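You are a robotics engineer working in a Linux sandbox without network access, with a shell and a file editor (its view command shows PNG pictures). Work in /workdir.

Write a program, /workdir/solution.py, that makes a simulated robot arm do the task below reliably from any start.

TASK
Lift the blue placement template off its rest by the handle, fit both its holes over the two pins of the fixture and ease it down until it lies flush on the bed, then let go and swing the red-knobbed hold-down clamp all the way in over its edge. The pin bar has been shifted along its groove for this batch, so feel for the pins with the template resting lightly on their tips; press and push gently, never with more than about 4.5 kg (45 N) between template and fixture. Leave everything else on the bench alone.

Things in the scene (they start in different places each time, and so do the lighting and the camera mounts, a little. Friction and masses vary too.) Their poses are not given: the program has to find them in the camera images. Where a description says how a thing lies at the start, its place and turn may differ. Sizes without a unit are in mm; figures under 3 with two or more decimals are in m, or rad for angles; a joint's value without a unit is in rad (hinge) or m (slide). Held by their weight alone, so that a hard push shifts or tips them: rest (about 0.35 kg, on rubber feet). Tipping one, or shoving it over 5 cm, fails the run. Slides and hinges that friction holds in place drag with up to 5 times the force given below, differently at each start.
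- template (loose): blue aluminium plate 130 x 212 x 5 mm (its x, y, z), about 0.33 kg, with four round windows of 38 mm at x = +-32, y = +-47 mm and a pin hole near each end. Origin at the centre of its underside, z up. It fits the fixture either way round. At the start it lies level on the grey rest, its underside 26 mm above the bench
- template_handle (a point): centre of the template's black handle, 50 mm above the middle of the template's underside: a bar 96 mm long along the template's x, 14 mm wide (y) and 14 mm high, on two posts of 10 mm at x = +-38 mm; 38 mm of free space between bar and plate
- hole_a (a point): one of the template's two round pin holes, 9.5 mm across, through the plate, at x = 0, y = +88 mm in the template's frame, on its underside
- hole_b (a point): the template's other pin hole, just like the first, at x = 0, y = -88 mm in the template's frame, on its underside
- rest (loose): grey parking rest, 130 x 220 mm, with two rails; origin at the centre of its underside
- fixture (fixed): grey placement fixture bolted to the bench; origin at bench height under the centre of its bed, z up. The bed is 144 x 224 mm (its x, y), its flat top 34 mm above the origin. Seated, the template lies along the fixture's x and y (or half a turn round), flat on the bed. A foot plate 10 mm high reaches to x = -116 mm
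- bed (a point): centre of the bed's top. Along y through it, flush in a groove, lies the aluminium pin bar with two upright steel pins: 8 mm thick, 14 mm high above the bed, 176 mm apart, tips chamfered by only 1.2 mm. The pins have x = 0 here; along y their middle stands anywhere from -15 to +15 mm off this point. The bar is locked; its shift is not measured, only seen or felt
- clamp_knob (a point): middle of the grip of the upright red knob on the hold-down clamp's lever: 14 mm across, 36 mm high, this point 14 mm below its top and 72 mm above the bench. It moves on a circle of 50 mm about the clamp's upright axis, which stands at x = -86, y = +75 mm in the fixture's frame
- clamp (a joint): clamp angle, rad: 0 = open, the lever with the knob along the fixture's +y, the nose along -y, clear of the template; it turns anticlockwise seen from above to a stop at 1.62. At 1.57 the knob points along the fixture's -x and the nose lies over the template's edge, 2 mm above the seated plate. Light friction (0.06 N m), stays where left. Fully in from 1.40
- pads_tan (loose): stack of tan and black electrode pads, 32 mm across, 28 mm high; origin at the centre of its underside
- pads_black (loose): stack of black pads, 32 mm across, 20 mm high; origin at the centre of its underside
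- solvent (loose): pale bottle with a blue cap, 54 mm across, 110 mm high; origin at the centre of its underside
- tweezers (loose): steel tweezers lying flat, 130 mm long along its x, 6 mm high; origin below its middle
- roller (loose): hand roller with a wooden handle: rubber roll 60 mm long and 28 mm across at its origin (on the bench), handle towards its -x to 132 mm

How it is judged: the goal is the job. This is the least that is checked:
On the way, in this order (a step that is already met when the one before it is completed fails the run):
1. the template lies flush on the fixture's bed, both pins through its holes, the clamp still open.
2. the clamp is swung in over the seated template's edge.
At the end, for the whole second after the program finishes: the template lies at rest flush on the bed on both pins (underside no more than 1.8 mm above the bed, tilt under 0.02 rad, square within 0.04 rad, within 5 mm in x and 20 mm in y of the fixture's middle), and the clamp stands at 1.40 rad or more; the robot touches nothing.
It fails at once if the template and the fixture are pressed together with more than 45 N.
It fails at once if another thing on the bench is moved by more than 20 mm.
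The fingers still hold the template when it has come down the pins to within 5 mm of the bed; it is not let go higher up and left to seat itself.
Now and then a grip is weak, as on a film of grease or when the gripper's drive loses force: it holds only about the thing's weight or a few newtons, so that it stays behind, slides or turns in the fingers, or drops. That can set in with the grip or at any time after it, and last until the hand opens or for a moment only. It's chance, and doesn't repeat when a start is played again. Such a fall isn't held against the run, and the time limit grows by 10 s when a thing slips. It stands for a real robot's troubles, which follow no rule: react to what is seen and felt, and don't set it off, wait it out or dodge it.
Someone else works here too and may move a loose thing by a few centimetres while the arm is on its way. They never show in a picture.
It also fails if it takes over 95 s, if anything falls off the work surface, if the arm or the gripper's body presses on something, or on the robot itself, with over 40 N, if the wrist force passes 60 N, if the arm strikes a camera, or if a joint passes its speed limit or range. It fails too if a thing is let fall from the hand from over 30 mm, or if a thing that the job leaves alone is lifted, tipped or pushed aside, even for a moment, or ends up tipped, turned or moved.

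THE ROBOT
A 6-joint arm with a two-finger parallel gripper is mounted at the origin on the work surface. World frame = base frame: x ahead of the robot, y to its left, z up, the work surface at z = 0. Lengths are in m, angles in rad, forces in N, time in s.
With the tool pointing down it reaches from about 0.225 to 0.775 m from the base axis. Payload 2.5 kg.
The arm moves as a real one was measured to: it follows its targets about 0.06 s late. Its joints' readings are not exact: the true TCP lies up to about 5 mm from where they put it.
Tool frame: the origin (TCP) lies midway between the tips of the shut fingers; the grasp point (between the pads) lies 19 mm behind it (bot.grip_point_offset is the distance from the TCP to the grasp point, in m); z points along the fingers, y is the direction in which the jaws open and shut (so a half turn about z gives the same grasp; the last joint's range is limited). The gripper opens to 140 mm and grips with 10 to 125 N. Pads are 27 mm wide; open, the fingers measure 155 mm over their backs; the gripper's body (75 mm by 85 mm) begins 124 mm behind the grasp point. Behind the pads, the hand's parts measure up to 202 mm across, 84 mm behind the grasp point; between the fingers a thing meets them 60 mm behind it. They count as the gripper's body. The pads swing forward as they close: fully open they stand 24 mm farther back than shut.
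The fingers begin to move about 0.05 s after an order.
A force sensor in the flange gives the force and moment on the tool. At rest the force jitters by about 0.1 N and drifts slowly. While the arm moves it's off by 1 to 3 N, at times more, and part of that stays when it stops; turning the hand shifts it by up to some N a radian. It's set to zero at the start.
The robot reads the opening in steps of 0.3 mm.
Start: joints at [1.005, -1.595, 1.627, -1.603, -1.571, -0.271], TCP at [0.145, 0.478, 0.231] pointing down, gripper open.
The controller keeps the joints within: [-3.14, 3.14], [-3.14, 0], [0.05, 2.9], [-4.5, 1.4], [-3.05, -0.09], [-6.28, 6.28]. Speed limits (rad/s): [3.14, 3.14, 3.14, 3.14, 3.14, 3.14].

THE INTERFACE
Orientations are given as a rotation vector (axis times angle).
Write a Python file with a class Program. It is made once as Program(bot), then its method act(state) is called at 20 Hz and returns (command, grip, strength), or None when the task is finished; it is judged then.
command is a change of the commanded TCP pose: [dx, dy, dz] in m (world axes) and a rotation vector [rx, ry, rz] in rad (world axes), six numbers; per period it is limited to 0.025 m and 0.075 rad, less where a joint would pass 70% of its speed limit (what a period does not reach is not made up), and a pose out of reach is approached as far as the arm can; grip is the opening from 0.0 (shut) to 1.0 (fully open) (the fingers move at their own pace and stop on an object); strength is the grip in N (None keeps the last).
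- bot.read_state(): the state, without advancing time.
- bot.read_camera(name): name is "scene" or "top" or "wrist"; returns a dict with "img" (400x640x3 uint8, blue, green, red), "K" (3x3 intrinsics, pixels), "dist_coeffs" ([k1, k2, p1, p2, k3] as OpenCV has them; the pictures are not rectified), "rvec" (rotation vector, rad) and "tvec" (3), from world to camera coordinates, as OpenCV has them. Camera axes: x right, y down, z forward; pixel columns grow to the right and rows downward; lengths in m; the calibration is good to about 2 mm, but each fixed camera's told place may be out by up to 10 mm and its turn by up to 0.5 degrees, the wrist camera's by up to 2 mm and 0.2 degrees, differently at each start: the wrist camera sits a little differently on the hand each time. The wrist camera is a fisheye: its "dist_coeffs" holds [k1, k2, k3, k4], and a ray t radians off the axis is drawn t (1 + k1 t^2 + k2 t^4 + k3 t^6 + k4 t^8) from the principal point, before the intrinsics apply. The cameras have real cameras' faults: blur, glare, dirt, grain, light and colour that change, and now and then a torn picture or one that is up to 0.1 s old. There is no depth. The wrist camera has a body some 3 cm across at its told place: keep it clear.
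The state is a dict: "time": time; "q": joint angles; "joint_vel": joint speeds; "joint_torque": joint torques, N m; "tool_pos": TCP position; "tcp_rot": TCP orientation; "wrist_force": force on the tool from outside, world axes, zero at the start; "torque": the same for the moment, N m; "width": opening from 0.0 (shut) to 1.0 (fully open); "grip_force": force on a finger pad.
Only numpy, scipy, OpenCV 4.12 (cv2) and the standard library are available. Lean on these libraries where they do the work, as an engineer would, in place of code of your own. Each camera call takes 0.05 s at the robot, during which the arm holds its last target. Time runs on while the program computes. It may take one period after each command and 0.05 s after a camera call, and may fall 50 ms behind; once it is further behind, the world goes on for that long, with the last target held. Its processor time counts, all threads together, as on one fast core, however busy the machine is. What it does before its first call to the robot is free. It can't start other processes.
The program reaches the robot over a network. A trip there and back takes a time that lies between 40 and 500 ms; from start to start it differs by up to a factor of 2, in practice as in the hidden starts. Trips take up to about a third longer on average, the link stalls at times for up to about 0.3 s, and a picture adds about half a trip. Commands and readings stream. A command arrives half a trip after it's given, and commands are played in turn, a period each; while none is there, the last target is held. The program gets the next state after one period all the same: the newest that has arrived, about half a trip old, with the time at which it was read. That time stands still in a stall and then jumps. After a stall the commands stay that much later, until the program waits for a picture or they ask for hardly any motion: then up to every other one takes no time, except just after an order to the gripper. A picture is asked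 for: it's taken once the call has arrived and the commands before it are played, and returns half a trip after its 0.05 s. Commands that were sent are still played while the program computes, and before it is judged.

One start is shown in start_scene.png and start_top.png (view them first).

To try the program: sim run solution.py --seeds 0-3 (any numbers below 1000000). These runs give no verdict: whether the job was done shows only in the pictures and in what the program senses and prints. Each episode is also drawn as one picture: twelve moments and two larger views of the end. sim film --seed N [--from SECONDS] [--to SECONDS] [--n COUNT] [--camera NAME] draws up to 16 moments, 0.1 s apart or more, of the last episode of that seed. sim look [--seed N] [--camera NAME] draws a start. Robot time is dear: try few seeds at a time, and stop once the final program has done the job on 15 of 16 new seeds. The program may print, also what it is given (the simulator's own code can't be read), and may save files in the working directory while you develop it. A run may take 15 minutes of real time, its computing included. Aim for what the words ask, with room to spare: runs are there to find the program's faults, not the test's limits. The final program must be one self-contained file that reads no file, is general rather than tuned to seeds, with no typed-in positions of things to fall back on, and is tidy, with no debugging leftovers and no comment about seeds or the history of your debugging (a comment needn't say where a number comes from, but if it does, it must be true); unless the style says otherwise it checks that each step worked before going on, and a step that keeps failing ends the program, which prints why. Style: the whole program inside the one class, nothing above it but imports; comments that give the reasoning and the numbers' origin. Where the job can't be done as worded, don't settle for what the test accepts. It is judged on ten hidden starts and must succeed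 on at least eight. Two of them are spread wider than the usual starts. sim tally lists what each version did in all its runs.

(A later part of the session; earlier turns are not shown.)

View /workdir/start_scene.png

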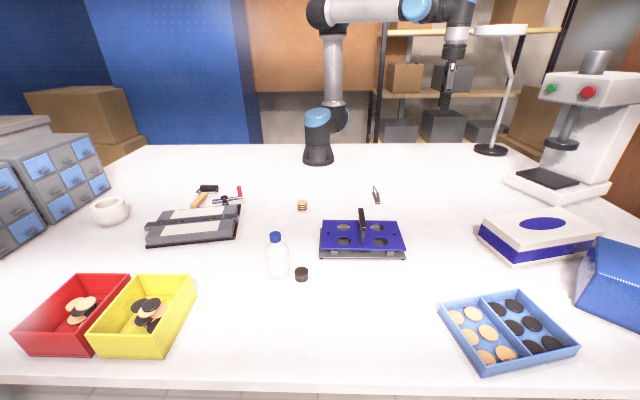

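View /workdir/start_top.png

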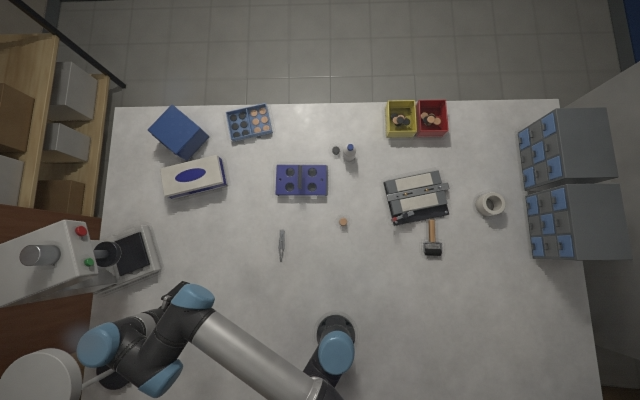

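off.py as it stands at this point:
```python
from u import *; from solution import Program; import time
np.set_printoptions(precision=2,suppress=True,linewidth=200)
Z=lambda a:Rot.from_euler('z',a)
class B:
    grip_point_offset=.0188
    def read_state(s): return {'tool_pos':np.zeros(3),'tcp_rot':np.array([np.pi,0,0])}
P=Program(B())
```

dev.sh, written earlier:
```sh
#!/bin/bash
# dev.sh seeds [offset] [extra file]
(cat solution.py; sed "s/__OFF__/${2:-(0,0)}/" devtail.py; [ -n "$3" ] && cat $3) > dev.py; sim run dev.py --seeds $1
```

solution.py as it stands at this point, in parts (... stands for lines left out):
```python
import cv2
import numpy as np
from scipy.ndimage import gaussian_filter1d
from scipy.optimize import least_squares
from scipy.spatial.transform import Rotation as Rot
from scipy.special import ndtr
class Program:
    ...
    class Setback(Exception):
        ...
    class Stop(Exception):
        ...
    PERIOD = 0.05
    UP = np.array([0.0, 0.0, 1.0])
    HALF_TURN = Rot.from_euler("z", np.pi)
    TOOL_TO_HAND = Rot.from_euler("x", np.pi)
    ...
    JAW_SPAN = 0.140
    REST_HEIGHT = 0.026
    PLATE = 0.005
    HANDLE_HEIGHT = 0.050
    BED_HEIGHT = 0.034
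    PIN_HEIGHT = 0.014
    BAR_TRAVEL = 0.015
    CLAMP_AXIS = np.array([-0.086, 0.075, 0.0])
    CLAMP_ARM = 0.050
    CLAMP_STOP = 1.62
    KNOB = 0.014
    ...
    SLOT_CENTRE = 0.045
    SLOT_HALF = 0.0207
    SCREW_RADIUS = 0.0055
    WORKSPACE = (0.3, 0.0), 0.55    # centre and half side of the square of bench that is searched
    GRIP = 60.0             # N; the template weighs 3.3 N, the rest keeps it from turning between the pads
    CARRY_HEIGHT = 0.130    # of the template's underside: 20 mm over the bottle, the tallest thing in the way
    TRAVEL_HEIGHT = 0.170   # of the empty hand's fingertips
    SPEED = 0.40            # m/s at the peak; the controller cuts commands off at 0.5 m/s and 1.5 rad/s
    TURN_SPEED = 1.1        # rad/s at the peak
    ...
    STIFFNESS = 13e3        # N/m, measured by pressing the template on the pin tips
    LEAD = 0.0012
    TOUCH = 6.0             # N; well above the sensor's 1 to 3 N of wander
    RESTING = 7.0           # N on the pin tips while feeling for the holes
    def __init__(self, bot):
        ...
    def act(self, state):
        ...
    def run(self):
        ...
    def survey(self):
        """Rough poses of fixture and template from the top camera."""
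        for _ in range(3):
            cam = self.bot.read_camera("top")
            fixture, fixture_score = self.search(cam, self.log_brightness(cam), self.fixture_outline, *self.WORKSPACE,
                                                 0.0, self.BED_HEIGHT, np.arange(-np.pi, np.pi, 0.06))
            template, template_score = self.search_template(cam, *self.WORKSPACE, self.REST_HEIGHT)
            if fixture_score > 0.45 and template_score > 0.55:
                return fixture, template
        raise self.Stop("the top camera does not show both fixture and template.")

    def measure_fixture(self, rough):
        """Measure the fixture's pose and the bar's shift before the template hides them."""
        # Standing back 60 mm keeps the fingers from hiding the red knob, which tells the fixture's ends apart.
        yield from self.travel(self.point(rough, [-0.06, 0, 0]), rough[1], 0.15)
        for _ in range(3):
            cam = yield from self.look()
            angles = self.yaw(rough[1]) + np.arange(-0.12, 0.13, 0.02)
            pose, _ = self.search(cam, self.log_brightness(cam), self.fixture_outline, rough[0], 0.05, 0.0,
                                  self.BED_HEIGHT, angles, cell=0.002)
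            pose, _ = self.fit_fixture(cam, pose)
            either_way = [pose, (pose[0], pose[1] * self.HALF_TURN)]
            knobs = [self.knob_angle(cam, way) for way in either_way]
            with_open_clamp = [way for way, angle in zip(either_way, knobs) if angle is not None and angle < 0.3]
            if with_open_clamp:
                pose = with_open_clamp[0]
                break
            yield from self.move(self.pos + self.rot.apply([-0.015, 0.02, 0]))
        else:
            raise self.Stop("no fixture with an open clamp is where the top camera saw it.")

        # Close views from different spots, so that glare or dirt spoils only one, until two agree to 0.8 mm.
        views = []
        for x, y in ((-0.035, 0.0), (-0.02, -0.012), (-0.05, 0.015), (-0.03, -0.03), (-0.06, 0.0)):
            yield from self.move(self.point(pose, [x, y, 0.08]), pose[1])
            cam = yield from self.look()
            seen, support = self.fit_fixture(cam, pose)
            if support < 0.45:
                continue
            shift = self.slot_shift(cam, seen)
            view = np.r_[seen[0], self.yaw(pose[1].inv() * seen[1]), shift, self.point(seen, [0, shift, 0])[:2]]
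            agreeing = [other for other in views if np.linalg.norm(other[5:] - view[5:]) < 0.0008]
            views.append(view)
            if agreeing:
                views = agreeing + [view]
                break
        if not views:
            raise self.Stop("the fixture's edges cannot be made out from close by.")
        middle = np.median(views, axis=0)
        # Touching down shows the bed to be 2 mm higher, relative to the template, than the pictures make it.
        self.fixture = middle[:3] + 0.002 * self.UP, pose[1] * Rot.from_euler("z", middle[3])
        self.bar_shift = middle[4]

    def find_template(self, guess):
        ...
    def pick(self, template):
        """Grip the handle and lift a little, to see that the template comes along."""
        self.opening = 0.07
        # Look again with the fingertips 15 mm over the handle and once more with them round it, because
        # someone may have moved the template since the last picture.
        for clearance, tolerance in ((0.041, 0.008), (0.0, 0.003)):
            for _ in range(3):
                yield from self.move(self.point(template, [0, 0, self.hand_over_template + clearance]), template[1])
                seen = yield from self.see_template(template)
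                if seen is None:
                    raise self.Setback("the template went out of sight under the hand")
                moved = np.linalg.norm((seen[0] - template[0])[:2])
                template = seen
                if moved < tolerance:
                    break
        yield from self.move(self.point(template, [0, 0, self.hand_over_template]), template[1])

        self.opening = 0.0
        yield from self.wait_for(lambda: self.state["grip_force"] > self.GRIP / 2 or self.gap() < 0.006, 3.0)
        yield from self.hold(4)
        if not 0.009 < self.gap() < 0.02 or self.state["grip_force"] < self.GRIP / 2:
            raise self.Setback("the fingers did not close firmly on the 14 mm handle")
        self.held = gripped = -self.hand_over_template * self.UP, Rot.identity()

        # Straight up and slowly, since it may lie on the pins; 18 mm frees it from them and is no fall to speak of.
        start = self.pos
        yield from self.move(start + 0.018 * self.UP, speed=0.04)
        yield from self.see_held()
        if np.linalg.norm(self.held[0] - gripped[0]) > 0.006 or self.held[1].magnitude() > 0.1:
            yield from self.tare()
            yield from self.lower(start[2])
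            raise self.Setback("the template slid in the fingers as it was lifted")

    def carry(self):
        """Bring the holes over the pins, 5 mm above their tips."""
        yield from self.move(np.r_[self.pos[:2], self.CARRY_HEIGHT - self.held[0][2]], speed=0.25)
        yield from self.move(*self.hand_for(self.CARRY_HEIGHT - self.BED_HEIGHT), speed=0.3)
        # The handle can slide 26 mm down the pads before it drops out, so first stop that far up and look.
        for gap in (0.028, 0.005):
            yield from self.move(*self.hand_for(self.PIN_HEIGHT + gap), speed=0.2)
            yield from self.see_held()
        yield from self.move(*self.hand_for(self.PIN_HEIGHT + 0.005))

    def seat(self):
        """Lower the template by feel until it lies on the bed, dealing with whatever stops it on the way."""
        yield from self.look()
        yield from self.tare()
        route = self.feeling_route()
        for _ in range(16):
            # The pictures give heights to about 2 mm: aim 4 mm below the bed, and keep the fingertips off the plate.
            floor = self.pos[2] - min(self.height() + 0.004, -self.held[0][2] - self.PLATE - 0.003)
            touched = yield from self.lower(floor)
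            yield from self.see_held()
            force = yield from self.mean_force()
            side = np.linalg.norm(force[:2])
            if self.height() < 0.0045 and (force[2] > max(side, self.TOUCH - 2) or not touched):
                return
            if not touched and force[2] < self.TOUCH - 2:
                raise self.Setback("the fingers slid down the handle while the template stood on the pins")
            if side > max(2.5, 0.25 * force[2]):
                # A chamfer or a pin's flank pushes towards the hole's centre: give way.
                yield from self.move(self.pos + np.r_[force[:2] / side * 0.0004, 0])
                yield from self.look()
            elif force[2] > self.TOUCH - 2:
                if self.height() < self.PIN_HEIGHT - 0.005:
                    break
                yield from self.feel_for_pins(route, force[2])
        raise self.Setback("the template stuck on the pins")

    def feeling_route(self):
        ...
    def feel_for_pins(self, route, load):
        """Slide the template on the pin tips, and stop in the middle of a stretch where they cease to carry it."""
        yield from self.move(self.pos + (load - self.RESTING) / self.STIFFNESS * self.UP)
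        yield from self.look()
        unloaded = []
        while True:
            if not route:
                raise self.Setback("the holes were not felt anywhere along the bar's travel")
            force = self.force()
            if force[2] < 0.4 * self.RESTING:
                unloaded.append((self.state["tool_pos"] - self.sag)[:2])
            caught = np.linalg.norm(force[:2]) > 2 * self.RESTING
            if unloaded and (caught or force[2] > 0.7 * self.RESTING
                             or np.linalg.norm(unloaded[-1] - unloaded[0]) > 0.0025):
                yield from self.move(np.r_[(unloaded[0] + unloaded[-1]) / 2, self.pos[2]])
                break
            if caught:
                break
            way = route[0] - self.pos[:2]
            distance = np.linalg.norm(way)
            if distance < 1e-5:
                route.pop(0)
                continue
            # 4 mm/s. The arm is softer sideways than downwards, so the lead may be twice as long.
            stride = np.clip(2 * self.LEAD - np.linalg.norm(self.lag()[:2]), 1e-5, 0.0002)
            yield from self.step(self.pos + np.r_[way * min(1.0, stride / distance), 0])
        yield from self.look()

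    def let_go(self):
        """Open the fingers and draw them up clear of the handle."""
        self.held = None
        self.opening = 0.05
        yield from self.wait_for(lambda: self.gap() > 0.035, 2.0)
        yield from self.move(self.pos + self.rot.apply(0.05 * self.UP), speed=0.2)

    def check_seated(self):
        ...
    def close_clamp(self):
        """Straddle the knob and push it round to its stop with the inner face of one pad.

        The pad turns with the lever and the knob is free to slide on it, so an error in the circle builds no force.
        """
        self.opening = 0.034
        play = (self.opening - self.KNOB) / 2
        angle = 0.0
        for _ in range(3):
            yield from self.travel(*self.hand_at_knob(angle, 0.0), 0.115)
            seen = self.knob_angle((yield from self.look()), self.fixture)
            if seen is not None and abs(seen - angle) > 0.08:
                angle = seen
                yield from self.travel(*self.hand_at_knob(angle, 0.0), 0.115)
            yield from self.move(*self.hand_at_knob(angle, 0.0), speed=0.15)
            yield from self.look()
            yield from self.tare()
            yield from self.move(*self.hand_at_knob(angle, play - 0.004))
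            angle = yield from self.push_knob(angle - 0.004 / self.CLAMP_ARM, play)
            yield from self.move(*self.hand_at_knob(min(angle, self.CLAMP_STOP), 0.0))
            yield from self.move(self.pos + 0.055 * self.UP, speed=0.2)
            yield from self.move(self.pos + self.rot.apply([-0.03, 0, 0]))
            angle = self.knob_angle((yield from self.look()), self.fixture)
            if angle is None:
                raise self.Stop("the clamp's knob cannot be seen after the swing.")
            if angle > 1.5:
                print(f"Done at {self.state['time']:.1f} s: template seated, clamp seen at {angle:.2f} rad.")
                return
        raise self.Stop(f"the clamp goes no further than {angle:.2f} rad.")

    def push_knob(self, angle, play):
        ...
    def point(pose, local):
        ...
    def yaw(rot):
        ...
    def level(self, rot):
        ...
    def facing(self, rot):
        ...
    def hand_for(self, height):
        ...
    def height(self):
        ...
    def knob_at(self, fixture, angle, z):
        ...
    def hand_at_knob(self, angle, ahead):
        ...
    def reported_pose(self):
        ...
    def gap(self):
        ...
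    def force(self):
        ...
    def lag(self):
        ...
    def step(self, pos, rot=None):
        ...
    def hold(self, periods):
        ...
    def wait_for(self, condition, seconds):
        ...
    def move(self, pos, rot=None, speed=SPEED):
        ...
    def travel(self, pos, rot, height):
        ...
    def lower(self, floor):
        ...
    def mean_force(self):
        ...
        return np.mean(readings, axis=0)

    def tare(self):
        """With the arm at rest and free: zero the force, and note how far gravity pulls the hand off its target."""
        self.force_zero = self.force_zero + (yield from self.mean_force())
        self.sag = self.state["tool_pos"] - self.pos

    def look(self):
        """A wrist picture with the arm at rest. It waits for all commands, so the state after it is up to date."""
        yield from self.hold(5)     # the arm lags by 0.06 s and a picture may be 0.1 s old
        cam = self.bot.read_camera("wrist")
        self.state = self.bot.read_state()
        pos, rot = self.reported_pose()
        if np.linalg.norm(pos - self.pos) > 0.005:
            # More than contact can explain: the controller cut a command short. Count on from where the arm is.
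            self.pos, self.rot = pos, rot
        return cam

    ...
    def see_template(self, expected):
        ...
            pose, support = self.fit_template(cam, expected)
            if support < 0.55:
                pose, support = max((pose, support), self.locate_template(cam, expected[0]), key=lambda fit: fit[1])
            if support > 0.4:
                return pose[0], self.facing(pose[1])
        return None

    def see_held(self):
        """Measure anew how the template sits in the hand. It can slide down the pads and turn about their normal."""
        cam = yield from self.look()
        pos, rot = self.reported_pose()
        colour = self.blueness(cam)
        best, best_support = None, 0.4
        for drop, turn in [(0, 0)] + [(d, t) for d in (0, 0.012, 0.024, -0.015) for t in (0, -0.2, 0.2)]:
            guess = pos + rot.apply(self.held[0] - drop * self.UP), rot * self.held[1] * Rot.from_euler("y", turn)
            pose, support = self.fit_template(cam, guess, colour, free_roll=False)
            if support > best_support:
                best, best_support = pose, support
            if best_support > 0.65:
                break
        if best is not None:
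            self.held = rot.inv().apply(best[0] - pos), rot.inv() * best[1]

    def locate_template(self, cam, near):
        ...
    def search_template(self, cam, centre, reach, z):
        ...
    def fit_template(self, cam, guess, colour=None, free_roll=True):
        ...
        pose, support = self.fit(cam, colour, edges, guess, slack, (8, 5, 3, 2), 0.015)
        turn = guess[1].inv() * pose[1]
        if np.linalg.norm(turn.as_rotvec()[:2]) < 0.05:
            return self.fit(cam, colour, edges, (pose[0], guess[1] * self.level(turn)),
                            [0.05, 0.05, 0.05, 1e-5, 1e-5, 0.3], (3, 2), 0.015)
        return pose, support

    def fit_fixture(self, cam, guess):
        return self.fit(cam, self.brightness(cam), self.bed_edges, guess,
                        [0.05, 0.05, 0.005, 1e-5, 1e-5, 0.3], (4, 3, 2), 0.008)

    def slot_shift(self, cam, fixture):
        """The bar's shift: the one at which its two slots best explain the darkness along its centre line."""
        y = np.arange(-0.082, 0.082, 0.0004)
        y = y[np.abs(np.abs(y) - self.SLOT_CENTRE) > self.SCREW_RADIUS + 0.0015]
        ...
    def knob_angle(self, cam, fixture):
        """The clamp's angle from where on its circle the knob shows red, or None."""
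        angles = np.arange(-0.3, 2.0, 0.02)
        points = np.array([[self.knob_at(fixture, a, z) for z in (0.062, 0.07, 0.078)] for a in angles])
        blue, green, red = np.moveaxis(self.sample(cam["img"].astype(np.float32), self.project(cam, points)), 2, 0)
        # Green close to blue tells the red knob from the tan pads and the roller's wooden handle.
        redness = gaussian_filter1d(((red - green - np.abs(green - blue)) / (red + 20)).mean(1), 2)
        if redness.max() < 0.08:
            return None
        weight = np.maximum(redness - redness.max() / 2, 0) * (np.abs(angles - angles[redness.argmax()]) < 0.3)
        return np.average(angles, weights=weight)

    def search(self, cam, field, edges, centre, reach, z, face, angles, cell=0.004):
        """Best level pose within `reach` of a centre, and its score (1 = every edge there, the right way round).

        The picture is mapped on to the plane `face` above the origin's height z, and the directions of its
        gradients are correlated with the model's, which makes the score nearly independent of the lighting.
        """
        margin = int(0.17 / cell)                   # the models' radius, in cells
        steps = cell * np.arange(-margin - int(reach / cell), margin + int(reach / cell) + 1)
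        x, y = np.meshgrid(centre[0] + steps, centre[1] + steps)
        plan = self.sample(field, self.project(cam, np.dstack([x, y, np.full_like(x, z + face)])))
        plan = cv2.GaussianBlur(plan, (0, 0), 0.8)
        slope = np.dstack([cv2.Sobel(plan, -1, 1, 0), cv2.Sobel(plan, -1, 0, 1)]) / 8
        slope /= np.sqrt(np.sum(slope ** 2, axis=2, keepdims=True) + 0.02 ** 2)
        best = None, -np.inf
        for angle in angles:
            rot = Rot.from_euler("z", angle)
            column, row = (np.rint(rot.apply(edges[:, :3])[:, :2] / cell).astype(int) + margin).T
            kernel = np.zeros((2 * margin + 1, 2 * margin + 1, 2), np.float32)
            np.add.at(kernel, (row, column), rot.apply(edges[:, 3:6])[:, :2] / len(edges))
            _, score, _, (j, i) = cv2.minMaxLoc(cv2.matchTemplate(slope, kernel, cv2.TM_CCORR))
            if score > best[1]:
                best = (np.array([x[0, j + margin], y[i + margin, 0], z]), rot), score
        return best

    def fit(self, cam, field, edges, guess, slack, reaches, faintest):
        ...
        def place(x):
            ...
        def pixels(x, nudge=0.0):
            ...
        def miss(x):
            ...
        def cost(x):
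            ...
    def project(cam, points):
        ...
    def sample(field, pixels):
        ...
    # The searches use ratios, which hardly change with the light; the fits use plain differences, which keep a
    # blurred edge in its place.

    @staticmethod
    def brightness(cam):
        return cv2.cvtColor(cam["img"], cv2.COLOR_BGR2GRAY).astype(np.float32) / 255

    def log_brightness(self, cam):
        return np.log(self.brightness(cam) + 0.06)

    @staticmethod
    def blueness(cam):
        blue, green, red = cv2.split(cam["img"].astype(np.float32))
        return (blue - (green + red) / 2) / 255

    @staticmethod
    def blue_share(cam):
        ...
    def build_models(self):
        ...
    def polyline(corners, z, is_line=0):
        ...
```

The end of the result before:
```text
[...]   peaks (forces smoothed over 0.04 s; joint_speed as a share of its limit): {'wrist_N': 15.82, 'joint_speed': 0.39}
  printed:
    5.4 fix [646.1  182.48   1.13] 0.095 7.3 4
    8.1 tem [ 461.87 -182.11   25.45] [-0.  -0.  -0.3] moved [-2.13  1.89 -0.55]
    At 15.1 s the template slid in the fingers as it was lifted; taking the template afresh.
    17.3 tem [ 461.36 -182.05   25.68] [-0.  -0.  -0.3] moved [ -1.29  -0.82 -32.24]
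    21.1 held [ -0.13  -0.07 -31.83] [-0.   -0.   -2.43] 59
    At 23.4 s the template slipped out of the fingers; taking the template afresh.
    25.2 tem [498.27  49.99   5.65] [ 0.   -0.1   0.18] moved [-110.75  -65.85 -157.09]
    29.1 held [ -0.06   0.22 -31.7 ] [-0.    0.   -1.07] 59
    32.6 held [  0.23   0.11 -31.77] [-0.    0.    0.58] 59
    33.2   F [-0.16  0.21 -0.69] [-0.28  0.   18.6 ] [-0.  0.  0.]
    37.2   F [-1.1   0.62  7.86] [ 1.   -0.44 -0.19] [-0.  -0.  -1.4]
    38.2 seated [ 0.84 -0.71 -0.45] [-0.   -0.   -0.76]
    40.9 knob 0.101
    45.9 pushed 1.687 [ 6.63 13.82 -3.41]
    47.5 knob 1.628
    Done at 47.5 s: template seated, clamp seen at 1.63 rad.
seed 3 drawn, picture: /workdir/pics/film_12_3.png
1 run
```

```bash
cd /workdir; mk(){ cat > drop.py <<E

_Q=Program
class Program(_Q):
    n=0
    def act(s,st):
        r=super().act(st)
        if r and (s.n or (s.tag=='carry' and $2 and np.linalg.norm((s.pos-s.fixture[0])[:2])<$1)):
            s.n+=1
            if s.n<6: return r[0],.2,r[2]
        return r
E
}; mk 0.09 1; ./dev.sh 9 "(0,0)" drop.py;  mk 0.035 1; ./dev.sh 4 "(0,0)" drop.py; mk 0.02 "s.pos[2]<.13"; ./dev.sh 5 "(0,0)" drop.py; mk 0.2 1; ./dev.sh 13 "(0,0)" drop.py
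```

```text
seed 9: ran (42.49 s, 1.38 s of it while the program computed)
  peaks (forces smoothed over 0.04 s; joint_speed as a share of its limit): {'wrist_N': 17.89, 'joint_speed': 0.37}
  printed:
    7.3 fix [ 617.89 -159.16   -0.15] 0.134 9.8 5
    10.2 tem [555.56 245.66  25.65] [-0.   -0.   -0.08] moved [ -8.44 -10.34  -0.35]
    14.1 held [ -0.1   -0.95 -31.27] [-0.   -0.   -0.27] 59
    At 16.7 s the template slipped out of the fingers; taking the template afresh.
    18.5 tem [ 605.69 -106.3    42.7 ] [0.08 0.01 0.31] moved [  -8.13   24.88 -118.41]
    22.4 held [  0.1   -0.14 -31.11] [-0.   -0.    3.45] 59
    25.4 held [  0.14  -0.23 -31.33] [-0.   -0.    1.96] 59
    30.0   F [-0.78  3.17 10.78] [ 0.7  -0.89  0.59] [-0.    0.   -3.97]
    31.2 seated [ 0.65 -1.24  0.41] [-0.   0.  -0.5]
    33.8 knob 0.189
    39.5 pushed 1.674 [ 5.04 11.54  4.78]
    41.2 knob 1.623
    Done at 41.2 s: template seated, clamp seen at 1.62 rad.
seed 9 drawn, picture: /workdir/pics/film_13_9.png
1 run
seed 4: ran (39.28 s, 1.33 s of it while the program computed)
  peaks (forces smoothed over 0.04 s; joint_speed as a share of its limit): {'wrist_N': 16.41, 'joint_speed': 0.4}
  printed:
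    5.5 fix [597.15 175.34  -0.95] -0.212 8.8 4
    7.8 tem [ 610.75 -150.08   20.79] [ 0.    0.   -0.23] moved [ 6.75 -6.08 -5.21]
    11.7 held [  0.01   0.04 -31.67] [-0.   -0.    1.72] 59
    At 14.2 s the template slipped out of the fingers; taking the template afresh.
    15.9 tem [616.82 135.68  32.06] [-0.   -0.   -0.04] moved [  17.83  -47.06 -128.63]
    19.9 held [ -0.37   0.13 -31.46] [ 0.   -0.    2.01] 60
    22.8 held [ -0.24  -0.09 -31.07] [-0.   -0.    0.07] 60
    27.4   F [-3.58 -0.03 12.16] [ 0.38 -0.08  0.11] [-0.    0.    1.07]
    28.5 seated [ 0.57 -0.33 -0.73] [-0.   -0.    2.74]
    31.1 knob 0.156
    36.3 pushed 1.665 [ 2.65  9.17 -3.59]
    38.0 knob 1.611
    Done at 38.0 s: template seated, clamp seen at 1.61 rad.
seed 4 drawn, picture: /workdir/pics/film_14_4.png
1 run
seed 5: ran (38.51 s, 1.23 s of it while the program computed)
  peaks (forces smoothed over 0.04 s; joint_speed as a share of its limit): {'wrist_N': 16.55, 'joint_speed': 0.41}
  printed:
    5.2 fix [507.19 104.11  -1.44] -0.07 -1.3 4
    7.5 tem [ 570.8  -240.04   24.46] [-0.   -0.   -0.36] moved [ 2.8  -8.04 -1.54]
    11.4 held [ -0.39  -0.78 -32.  ] [-0.   -0.   -1.67] 59
    At 14.6 s the template slipped out of the fingers; taking the template afresh.
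    16.6 tem [507.15 102.26  34.55] [ 0.   -0.   -0.07] moved [ -0.25  -1.34 -71.81]
    20.4 held [ -0.28  -0.67 -32.49] [-0.   -0.   -1.18] 60
    22.8 held [ -0.27  -0.67 -32.5 ] [-0.   -0.   -1.39] 60
    27.3   F [-2.57  0.78 12.07] [ 0.3  -0.05  0.27] [-0.   -0.   -2.73]
    28.3 seated [ 0.44 -0.36 -0.27] [-0.   -0.    0.88]
    31.0 knob 0.042
    35.6 pushed 1.663 [ 5.82 15.34 -4.18]
    37.2 knob 1.624
    Done at 37.2 s: template seated, clamp seen at 1.62 rad.
seed 5 drawn, picture: /workdir/pics/film_15_5.png
1 run
seed 13: ran (41.82 s, 1.3 s of it while the program computed)
  peaks (forces smoothed over 0.04 s; joint_speed as a share of its limit): {'wrist_N': 13.96, 'joint_speed': 0.38}
  printed:
    7.3 fix [ 586.45 -259.58   -0.04] -0.125 -2.2 5
    10.3 tem [606.41 210.6   26.78] [-0.   -0.    0.05] moved [ -9.59 -13.4    0.78]
    14.1 held [ -0.1   -1.27 -31.43] [-0. -0.  0.] 59
    At 16.6 s the template slipped out of the fingers; taking the template afresh.
    18.4 tem [601.26 -89.44  19.48] [-0.22 -0.02 -0.04] moved [  10.08   59.81 -141.9 ]
    22.3 held [  0.03  -0.96 -32.07] [ 0.    0.   -2.56] 59
    25.7 held [ -0.01  -1.07 -31.6 ] [0.   0.   1.95] 59
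    30.0   F [-2.39  1.38  7.99] [ 0.96 -0.51  1.39] [-0.  -0.  -3.4]
    31.1 seated [ 0.92 -1.03  1.14] [-0.   -0.   -0.65]
    33.8 knob 0.163
    38.8 pushed 1.658 [ 2.76 11.07  3.6 ]
    40.5 knob 1.631
    Done at 40.5 s: template seated, clamp seen at 1.63 rad.
seed 13 drawn, picture: /workdir/pics/film_16_13.png
1 run
```

```bash
cd /workdir; cat > t5.py <<'E'
from off import *; import glob
I=[]
for f in sorted(glob.glob('d/r_*')):
    pics,L,fx,sh=pickle.load(open(f,'rb'));P.fixture=fx;o=[]
    F=[c for t,c,s in pics if t=='fix']
    g,sc=P.search(F[0],P.log_brightness(F[0]),P.fixture_outline,*P.WORKSPACE,0,.034,np.arange(-np.pi,np.pi,.06))
    g2,q=P.fit_fixture(F[0],g)
    ka=P.knob_angle(F[0],g2)
    print(f'wide {sc:.2f} err {np.linalg.norm(g2[0]-fx[0])*1e3:.1f} sup {q:.2f} knob',ka and round(ka,2),P.knob_angle(F[0],(g2[0],g2[1]*P.HALF_TURN)),'false',[round(float(P.fit_fixture(F[0],(P.point(g2,d),g2[1]))[1]),2) for d in([.03,0,0],[0,.036,0],[.2,0,0])],end=' ')
    for c in F[1:]:
        g3,q=P.fit_fixture(c,g2);s=P.slot_shift(c,g3);print(f'| {q:.2f} {s*1e3:.1f}',end=' ')
    sup=[]
    for t,c,s in pics:
        if t in('carry','seat'):
            P.state=s;p,r=P.reported_pose();sup.append(P.fit_template(c,(p-[0,0,.031],r),free_roll=False)[1])
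    print('held',np.min(sup).round(2),np.max(sup).round(2))
    I.append(rect(F[-1],*P.point(fx,[0,sh,0])[:2],P.yaw(fx[1]),fx[0][2]+.032,.14,.0004,.02))
    for y in(-.088,.088):
        cv2.drawMarker(I[-1],(int(350+y/.0004),50),(0,0,255),0,6)
I+=[I[0]*0]*(len(I)%2)
cv2.imwrite('m.png',np.vstack([np.hstack(I[i:i+2]) for i in range(0,len(I),2)]))
E
python3 t5.py
```

View /workdir/m.png

```text
wide 0.86 err 0.8 sup 1.00 knob 0.13 None false [0.57, 0.61, 0.05] | 0.97 -14.7 | 0.94 -15.0 held 0.72 0.78
wide 0.68 err 0.4 sup 0.90 knob None None false [0.48, 0.5, 0.07] | 0.90 -13.9 | 0.87 -13.9 | 0.81 -14.0 held 0.75 0.76
wide 0.66 err 1.0 sup 0.88 knob 0.03 None false [0.47, 0.56, 0.06] | 0.87 4.8 | 0.86 4.8 held 0.76 0.78
wide 0.79 err 8.9 sup 0.84 knob None None false [0.51, 0.68, 0.09] | 0.96 7.5 | 0.94 7.4 held 0.76 0.78
wide 0.71 err 7.7 sup 0.87 knob 0.08 None false [0.47, 0.71, 0.0] | 0.79 -1.5 | 0.80 -1.6 held 0.77 0.78
wide 0.82 err 0.9 sup 0.98 knob -0.07 None false [0.49, 0.59, 0.09] | 0.95 12.4 | 0.93 12.1 held 0.73 0.78
wide 0.77 err 1.6 sup 0.64 knob 0.13 None false [0.5, 0.57, 0.17] | 0.88 7.4 | 0.88 7.3 held 0.75 0.78
wide 0.77 err 2.3 sup 0.88 knob None None false [0.5, 0.58, 0.08] | 0.89 9.8 | 0.87 9.9 | 0.86 9.7 held 0.73 0.79
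wide 0.89 err 2.5 sup 0.99 knob 0.21 None false [0.55, 0.63, 0.17] | 0.96 8.9 | 0.95 8.8 held 0.71 0.77
wide 0.79 err 2.6 sup 0.89 knob 0.03 None false [0.49, 0.63, 0.08] | 0.88 -1.2 | 0.85 -1.3 held 0.73 0.79
wide 0.75 err 2.2 sup 0.88 knob None None false [0.5, 0.57, 0.22] | 0.90 -2.0 | 0.87 -2.1 | 0.85 -2.2 held 0.75 0.81
```

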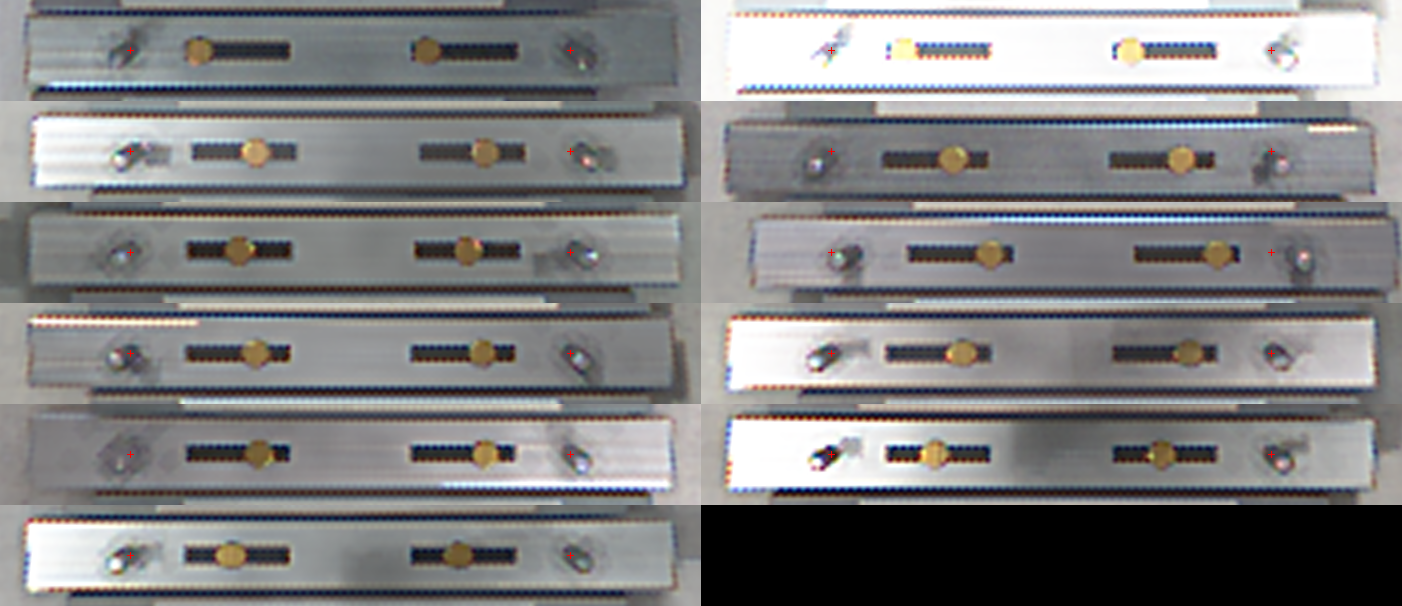

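```bash
cd /workdir; python3 - <<'E'
s=open('solution.py').read()
def rep(a,b):
    global s
    assert s.count(a)==1,a
    s=s.replace(a,b)
i=s.index("        # Standing back 60 mm");j=s.index("        # Close views from different")
s=s[:i]+'''        # Confirm it from above, standing back so that the fingers hide little. Should the top camera have been
        # fooled, the fisheye takes in the whole workspace from there.
        for _ in range(3):
            yield from self.travel(self.point(rough, [-0.06, 0, 0]), rough[1], 0.15)
            cam = yield from self.look()
            pose, score = self.search_fixture(cam, rough[0], 0.06)
            if score > 0.55:
                break
            rough, _ = self.search_fixture(cam, *self.WORKSPACE)
        else:
            raise self.Stop("the wrist camera does not find the fixture.")
        pose, _ = self.fit_fixture(cam, pose)
        # Only foot plate and clamp tell the fixture's sides apart, so let the red knob have the last word.
        turned = pose[0], pose[1] * self.HALF_TURN
        if self.knob_angle(cam, pose) is None and self.knob_angle(cam, turned) is not None:
            pose = turned

'''+s[j:]
rep('''            fixture, fixture_score = self.search(cam, self.log_brightness(cam), self.fixture_outline, *self.WORKSPACE,
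                                                 0.0, self.BED_HEIGHT, np.arange(-np.pi, np.pi, 0.06))
''','''            fixture, fixture_score = self.search_fixture(cam, *self.WORKSPACE)
''')
rep('''    def fit_fixture(self, cam, guess):
        return self.fit(cam, self.brightness(cam), self.bed_edges, guess,
                        [0.05, 0.05, 0.005, 1e-5, 1e-5, 0.3], (4, 3, 2), 0.008)''','''    def search_fixture(self, cam, centre, reach):
        return self.search(cam, np.log(self.brightness(cam) + 0.06), self.fixture_outline, centre, reach, 0.0,
                           self.BED_HEIGHT, np.arange(-np.pi, np.pi, 0.06))

    def fit_fixture(self, cam, guess):
        """Refine the fixture's pose. It stands level on the bench, whose height the arm knows to a few mm."""
        return self.fit(cam, self.brightness(cam), self.bed_edges, (guess[0] * [1, 1, 0], guess[1]),
                        [0.05, 0.05, 0.003, 1e-5, 1e-5, 0.3], (4, 3, 2, 2), 0.008)''')
rep('''    def log_brightness(self, cam):
        return np.log(self.brightness(cam) + 0.06)

''','')
rep('''angles, cell=0.004):''','''angles):''')
rep('''        margin = int(0.17 / cell)                   # the models' radius, in cells''','''        cell = 0.004                                # about one pixel of the top camera
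        margin = int(0.17 / cell)                   # the models' radius, in cells''')
rep('''                template = seen
                if moved''','''                template = seen
                if clearance == 0 and moved > 0.02:
                    raise self.Setback("the template was moved as the hand came down")
                if moved''')
rep('''        if np.linalg.norm(self.held[0] - gripped[0]) > 0.006 or self.held[1].magnitude() > 0.1:
''','''        slid = np.linalg.norm(self.held[0] - gripped[0]) > 0.006 or self.held[1].magnitude() > 0.1
        if slid or self.state["grip_force"] < self.GRIP / 2:
''')
rep('"the template slid in the fingers as it was lifted"','"the grip gave way as the template was lifted"')
rep('''        self.opening = 0.05
''','''        self.opening = max(self.opening, 0.05)
''')
rep('''    def look(self):
        """A wrist picture with the arm at rest. It waits for all commands, so the state after it is up to date."""
''','''    def look(self, touching=False):
        """A wrist picture with the arm at rest. It waits for all commands, so the state after it is up to date."""
''')
i=s.index("        pos, rot = self.reported_pose()\n        if np.linalg.norm(pos - self.pos) > 0.005");j=s.index("        return cam\n")
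s=s[:i]+'''        if not touching:
            # Count on from where the arm really is: that makes up for its sag and for any command cut short.
            self.pos, self.rot = self.reported_pose()
'''+s[j:]
rep('''    def see_held(self):''','''    def see_held(self, touching=False):''')
rep('''normal."""
        cam = yield from self.look()''','''normal."""
        cam = yield from self.look(touching)''')
rep('''            yield from self.see_held()
            force =''','''            yield from self.see_held(touching=True)
            force =''')
rep('''0.0004, 0])
                yield from self.look()''','''0.0004, 0])
                yield from self.catch_up()''')
rep('''self.STIFFNESS * self.UP)
        yield from self.look()''','''self.STIFFNESS * self.UP)
        yield from self.catch_up()''')
rep('''/ distance), 0])
        yield from self.look()''','''/ distance), 0])
        yield from self.catch_up()''')
rep('''on the way."""
        yield from self.look()
        yield from self.tare()''','''on the way."""
        yield from self.tare()''')
rep('''speed=0.15)
            yield from self.look()
''','''speed=0.15)
''')
rep('''        self.force_zero = self.force_zero + (yield''','''        yield from self.catch_up()
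        self.force_zero = self.force_zero + (yield''')
rep('''        """With the arm at rest and free: zero the force, and note how far gravity pulls the hand off its target."""''','''        """With the arm free: zero the force, and note how far the hand rests from the commanded position."""''')
rep('''    def look(self, t''','''    def catch_up(self):
        """Wait until the readings reflect all commands given. Asking for a picture is the sure way to know."""
        yield from self.look(touching=True)

    def look(self, t''')
rep('''        blue, green, red = np.moveaxis''','''        blue, green, red = np.moveaxis''')
open('solution.py','w').write(s)
E
cat > t6.py <<'E'
from off import *; import glob
for f in sorted(glob.glob('d/r_*'))[int(__import__('sys').argv[1]):]:
    pics,L,fx,sh=pickle.load(open(f,'rb'));P.fixture=fx
    F=[c for t,c,s in pics if t=='fix']
    g,sc=P.search_fixture(F[0],fx[0]+[.011,.007,0],.06)
    _,fl=P.search(F[0],np.log(P.brightness(F[0])+.06),P.fixture_outline,fx[0],.06,0,.034,np.arange(1.6,4.7,.06))
    g2,q=P.fit_fixture(F[0],g)
    print(f'{sc:.2f} flip {fl:.2f} {q:.2f}',(g2[0]-fx[0])*1e3,end=' ')
    for c in F[1:]:
        g3,q=P.fit_fixture(c,g2);print(f'| {q:.2f}',(g3[0]-fx[0])*1e3,end=' ')
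    print()
E
python3 t6.py 0
```

```text
0.85 flip 0.68 1.00 [-0.16 -0.61  0.45] | 0.97 [ 0.01 -0.03  0.17] | 0.94 [-0.01  0.03 -0.15] 
0.67 flip 0.44 0.90 [ 0.12 -0.23 -0.23] | 0.90 [ 0.48 -0.08  0.14] | 0.87 [-0.06 -0.04  0.09] | 0.81 [ 0.06  0.04 -0.09] 
0.66 flip 0.53 0.88 [ 0.48 -0.8  -0.42] | 0.87 [ 0.08 -0.07  0.2 ] | 0.86 [-0.06  0.05 -0.08] 
0.80 flip 0.66 0.89 [-2.8  -1.12 -0.2 ] | 0.96 [-2.78 -0.52  0.1 ] | 0.94 [-2.73 -0.46 -0.08] 
0.71 flip 0.45 0.88 [ 1.63 -0.56 -0.64] | 0.86 [ 1.14 -0.21 -0.06] | 0.83 [ 1.05 -0.11  0.1 ] 
0.81 flip 0.64 0.98 [-0.06 -0.85 -0.11] | 0.95 [-0.09 -0.01 -0.03] | 0.93 [0.11 0.01 0.09] 
0.76 flip 0.52 0.89 [ 0.29 -0.64 -1.64] | 0.88 [-0.07 -0.03 -1.82] | 0.88 [ 0.07  0.03 -2.16] 
0.77 flip 0.52 0.88 [ 0.3  -0.85 -2.11] | 0.89 [ 0.41 -0.54  0.67] | 0.87 [ 0.05 -0.1  -1.79] | 0.86 [-0.04  0.1  -2.18] 
0.89 flip 0.69 0.99 [ 0.42 -0.53 -2.34] | 0.96 [ 0.03  0.02 -1.94] | 0.95 [-0.01 -0.02 -2.01] 
0.81 flip 0.62 0.89 [ 0.18 -0.71 -2.45] | 0.88 [-0.06 -0.07 -1.75] | 0.86 [ 0.08  0.05 -2.14] 
0.75 flip 0.57 0.88 [ 0.16 -0.95 -1.96] | 0.90 [ 0.21 -0.76  1.35] | 0.87 [ 0.07 -0.13 -1.75] | 0.86 [-0.06  0.13 -2.23]
```

```bash
cd /workdir; ./dev.sh 23; ./dev.sh 100-106
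```

```text
seed 23: ran (34.42 s, 1.3 s of it while the program computed)
  peaks (forces smoothed over 0.04 s; joint_speed as a share of its limit): {'wrist_N': 18.14, 'joint_speed': 0.39}
  printed:
    5.6 fix [682.   222.59   2.82] -0.196 -1.2 4
    8.8 tem [ 564.25 -254.04   25.61] [-0.   0.  -0.4] moved [-3.75  1.96 -0.39]
    12.6 held [ -0.12  -0.52 -31.33] [-0.   -0.   -0.07] 59
    17.6 held [  0.19  -0.47 -31.64] [-0.   -0.   -1.65] 59
    22.5   F [-1.48 -0.15  9.73] [ 0.86  0.01 -0.78] [-0.   -0.   -2.14]
    23.7 seated [ 0.84 -0.27 -1.32] [-0.   -0.    0.46]
    26.3 knob 0.009
    31.4 pushed 1.671 [14.27  7.62 -5.18]
    33.1 knob 1.621
    Done at 33.1 s: template seated, clamp seen at 1.62 rad.
seed 23 drawn, picture: /workdir/pics/film_17_23.png
1 run
seed 100: ran (31.78 s, 1.29 s of it while the program computed)
  peaks (forces smoothed over 0.04 s; joint_speed as a share of its limit): {'wrist_N': 17.42, 'joint_speed': 0.4}
  printed:
    5.6 fix [575.44 124.63   0.26] -0.233 2.7 4
    7.8 tem [ 546.81 -158.66   24.93] [-0.    0.   -0.09] moved [-1.19  9.34 -1.07]
    11.6 held [ -0.3   -0.24 -32.3 ] [-0.   -0.   -1.62] 59
    15.6 held [ -0.08  -0.14 -32.32] [-0.   -0.   -0.51] 59
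    20.2   F [-2.15 -0.06 12.14] [0.79 0.09 0.1 ] [-0.   -0.   -3.56]
    21.3 seated [ 0.92 -0.33 -0.22] [-0.   -0.   -1.32]
    24.0 knob 0.069
    28.8 pushed 1.681 [ 5.64  7.6  -6.01]
    30.5 knob 1.633
    Done at 30.5 s: template seated, clamp seen at 1.63 rad.
seed 101: ran (44.72 s, 1.46 s of it while the program computed)
  peaks (forces smoothed over 0.04 s; joint_speed as a share of its limit): {'wrist_N': 18.42, 'joint_speed': 0.37}
  printed:
    7.2 fix [ 590.74 -364.04    0.68] -0.025 -14.3 4
    10.7 tem [574.01 198.07  24.7 ] [ 0.   -0.   -0.09] moved [ 2.01 -1.93 -1.3 ]
    At 15.5 s the grip gave way as the template was lifted; taking the template afresh.
    17.6 tem [574.24 197.81  24.44] [ 0.   -0.   -0.09] moved [  0.49  -0.98 -51.5 ]
    21.6 held [ -0.39  -0.3  -31.97] [-0.   -0.    1.14] 59
    27.2 held [  0.06  -0.22 -31.17] [-0.  -0.   3.6] 59
    27.8   F [ 0.1  -0.25 -0.56] [-0.   -0.01 19.  ] [0. 0. 0.]
    32.5   F [0.53 2.53 8.74] [ 0.05 -0.43  0.96] [-0.    0.    0.04]
    33.7 seated [-0.04 -0.83  0.95] [-0.  -0.   0.3]
    36.4 knob -0.032
    41.7 pushed 1.688 [ 1.21 17.53  6.71]
    43.4 knob 1.623
    Done at 43.4 s: template seated, clamp seen at 1.62 rad.
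seed 102: ran (40.55 s, 1.42 s of it while the program computed)
  peaks (forces smoothed over 0.04 s; joint_speed as a share of its limit): {'wrist_N': 16.82, 'joint_speed': 0.41}
  printed:
    5.4 fix [501.4  248.8   -1.55] -0.103 1.5 4
    7.9 tem [ 574.83 -159.22   24.05] [-0.    0.   -0.19] moved [ -9.17 -11.22  -1.95]
    At 13.3 s the grip gave way as the template was lifted; taking the template afresh.
    15.5 tem [ 575.04 -159.52   23.44] [-0.   -0.   -0.19] moved [ -0.38  -1.21 -45.56]
    19.3 held [ -0.1   -0.03 -31.73] [-0.    0.    0.97] 59
    23.9 held [  0.15  -0.08 -31.29] [-0.   -0.    1.06] 59
    24.5   F [-0.4   0.19 -1.84] [-0.01 -0.01 18.99] [0. 0. 0.]
    28.6   F [-2.64 -0.85 13.06] [ 1.08  0.18 -0.26] [-0.   -0.   -0.65]
    29.7 seated [ 1.12 -0.19 -0.58] [-0.  -0.   0.1]
    32.5 knob 0.158
    37.6 pushed 1.658 [ 5.06 10.48 -5.17]
    39.2 knob 1.601
    Done at 39.2 s: template seated, clamp seen at 1.60 rad.
seed 103: ran (45.69 s, 1.46 s of it while the program computed)
  peaks (forces smoothed over 0.04 s; joint_speed as a share of its limit): {'wrist_N': 16.87, 'joint_speed': 0.36}
  printed:
    6.8 fix [ 607.83 -247.73   -0.47] 0.175 13.9 4
    10.2 tem [466.06 272.25  22.86] [-0.   -0.    0.02] moved [  2.06 -19.75  -3.14]
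    At 17.9 s the grip gave way as the template was lifted; taking the template afresh.
    20.1 tem [466.24 271.33  22.63] [-0.   -0.    0.02] moved [  0.6   -2.03 -34.02]
    24.0 held [ -0.24  -0.94 -31.68] [-0.   -0.   -1.81] 59
    29.3 held [  0.4   -0.98 -30.68] [-0.   -0.   -0.97] 59
    29.9   F [-0.2   0.75 -2.2 ] [-0.   -0.01 19.  ] [ 0.  0. -0.]
    33.8   F [ 0.03  2.15 10.3 ] [-0.1  -0.51  0.87] [-0.    0.   -1.84]
    35.0 seated [-0.49 -1.    1.18] [-0.    0.   -0.23]
    37.6 knob 0.026
    42.7 pushed 1.665 [ 3.44 10.07  5.64]
    44.4 knob 1.626
    Done at 44.4 s: template seated, clamp seen at 1.63 rad.
seed 104: ran (42.73 s, 1.44 s of it while the program computed)
  peaks (forces smoothed over 0.04 s; joint_speed as a share of its limit): {'wrist_N': 16.2, 'joint_speed': 0.46}
  printed:
    5.6 fix [566.01 202.77   0.88] -0.19 10.3 4
    8.2 tem [ 483.82 -156.52   26.37] [-0.   0.   0.4] moved [  3.82 -12.52   0.37]
    At 15.8 s the grip gave way as the template was lifted; taking the template afresh.
    18.0 tem [ 483.65 -156.67   25.35] [-0.    0.    0.39] moved [ -1.12  -1.25 -32.5 ]
    22.0 held [ -0.02   0.32 -31.23] [-0.    0.    1.52] 59
    26.4 held [ -0.71   0.55 -38.  ] [-0.    0.    0.11] 66
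    27.0   F [-0.34 -0.53 -2.26] [ 0.01 -0.01 19.01] [ 0. -0.  0.]
    30.9   F [-2.71 -0.29  8.89] [ 1.15 -0.37  0.47] [-0.    0.    0.17]
    32.1 seated [ 1.09 -0.79 -0.81] [-0.   -0.   -0.81]
    34.7 knob -0.021
    39.8 pushed 1.671 [ 7.83  8.08 -4.19]
    41.4 knob 1.605
    Done at 41.4 s: template seated, clamp seen at 1.60 rad.
seed 105: ran (35.09 s, 1.32 s of it while the program computed)
  peaks (forces smoothed over 0.04 s; joint_speed as a share of its limit): {'wrist_N': 22.05, 'joint_speed': 0.4}
  printed:
    5.5 fix [521.76 346.35   0.94] 0.002 -7.0 4
    8.5 tem [ 610.9  -166.76   23.6 ] [-0.   -0.   -0.22] moved [ -9.1  -18.76  -2.4 ]
    12.5 held [ -0.07  -1.92 -32.11] [-0.   -0.    2.37] 59
    17.7 held [  0.22  -1.84 -32.13] [-0.   -0.    3.87] 59
    22.6   F [-3.8  -2.15 13.27] [ 0.79  0.18 -1.36] [-0.   -0.    1.62]
    23.7 seated [ 0.77  0.01 -1.15] [-0. -0.  1.]
    26.4 knob 0.059
    32.1 pushed 1.646 [ 9.43 15.7  -5.69]
    33.8 knob 1.607
    Done at 33.8 s: template seated, clamp seen at 1.61 rad.
seed 106: ran (34.24 s, 1.26 s of it while the program computed)
  peaks (forces smoothed over 0.04 s; joint_speed as a share of its limit): {'wrist_N': 14.88, 'joint_speed': 0.38}
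  printed:
    6.7 fix [ 594.86 -238.55    0.2 ] -0.023 -10.7 4
    9.5 tem [596.4  191.96  25.1 ] [-0.   -0.   -0.15] moved [ 0.4   3.96 -0.9 ]
    13.4 held [ -0.26   0.13 -31.02] [-0.   -0.    0.76] 59
    18.1 held [ -0.14   0.15 -30.53] [-0.  -0.   0.6] 59
    22.7   F [-1.78  1.17 11.18] [-0.03 -0.57  0.99] [-0.    0.    0.04]
    23.8 seated [-0.04 -0.93  1.33] [-0.   -0.   -0.42]
    26.4 knob 0.03
    31.2 pushed 1.684 [ 2.64 14.61  3.82]
    32.9 knob 1.627
    Done at 32.9 s: template seated, clamp seen at 1.63 rad.
seed 100 drawn, picture: /workdir/pics/film_24_100.png
seed 101 drawn, picture: /workdir/pics/film_24_101.png
seed 102 drawn, picture: /workdir/pics/film_24_102.png
seed 103 drawn, picture: /workdir/pics/film_24_103.png
seed 104 drawn, picture: /workdir/pics/film_24_104.png
seed 105 drawn, picture: /workdir/pics/film_24_105.png
seed 106 drawn, picture: /workdir/pics/film_24_106.png
7 run
```

```bash
cd /workdir; cat > t7.py <<'E'
from off import *; import glob,sys
for f in sorted(glob.glob('d/r_*'))[int(sys.argv[1]):]:
    pics,L,fx,sh=pickle.load(open(f,'rb'));q=fx[1].inv()
    ev=[];prev=None
    for st,p,tag,z in L:
        if st['width']*140<16 and tag in('pick','carry','seat'):
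            w=st['grip_force']<45
            if w and prev is not True: ev.append([tag,round(st['time'],2),0,99])
            if w: ev[-1][2]=round(st['time']-ev[-1][1],2); ev[-1][3]=min(ev[-1][3],round(st['grip_force'],1))
            prev=w
        else: prev=None
    S=[(st,p) for st,p,tag,z in L if tag=='seat' and st['grip_force']>30]
    zs=np.array([s['tool_pos'][2] for s,p in S]);z0=zs[0]
    a=[i for i in range(len(S)) if z0-.003<zs[i]<z0-.0005];b=[i for i in range(len(S)) if z0-.016<zs[i]<z0-.009]
    m=lambda I,k:q.apply(np.mean([S[i][0][k] for i in I],0))
    print(fx[0][:2],'defl',(m(b,'tool_pos')-m(a,'tool_pos'))[:2]*1e3,'M',m(b,'torque')-m(a,'torque'),[e for e in ev if e[2]>0 or e[0]=='carry'])
E
python3 t7.py -8
```

View /workdir/pics/film_24_105.png

```text
[0.68 0.22] defl [-0.01 -0.  ] M [ 0.01 -0.    0.01] []
[0.58 0.12] defl [-0.01 -0.  ] M [-0.01  0.   -0.  ] []
[0.5  0.25] defl [-0.01 -0.  ] M [ 0.01 -0.    0.  ] [['pick', 10.78, 2.6, 20.1]]
[ 0.59 -0.36] defl [0.12 0.01] M [-0.01 -0.28  0.08] [['pick', 13.73, 1.89, 0.0]]
[ 0.61 -0.25] defl [0.04 0.  ] M [-0.04 -0.13  0.04] [['pick', 12.99, 4.98, 12.0]]
[0.57 0.2 ] defl [-0.01 -0.  ] M [-0.    0.   -0.01] [['pick', 11.06, 4.83, 18.2]]
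[0.52 0.35] defl [-0.01 -0.  ] M [ 0.02  0.04 -0.  ] []
[ 0.59 -0.24] defl [-0.01  0.01] M [ 0.01 -0.02 -0.01] []
```

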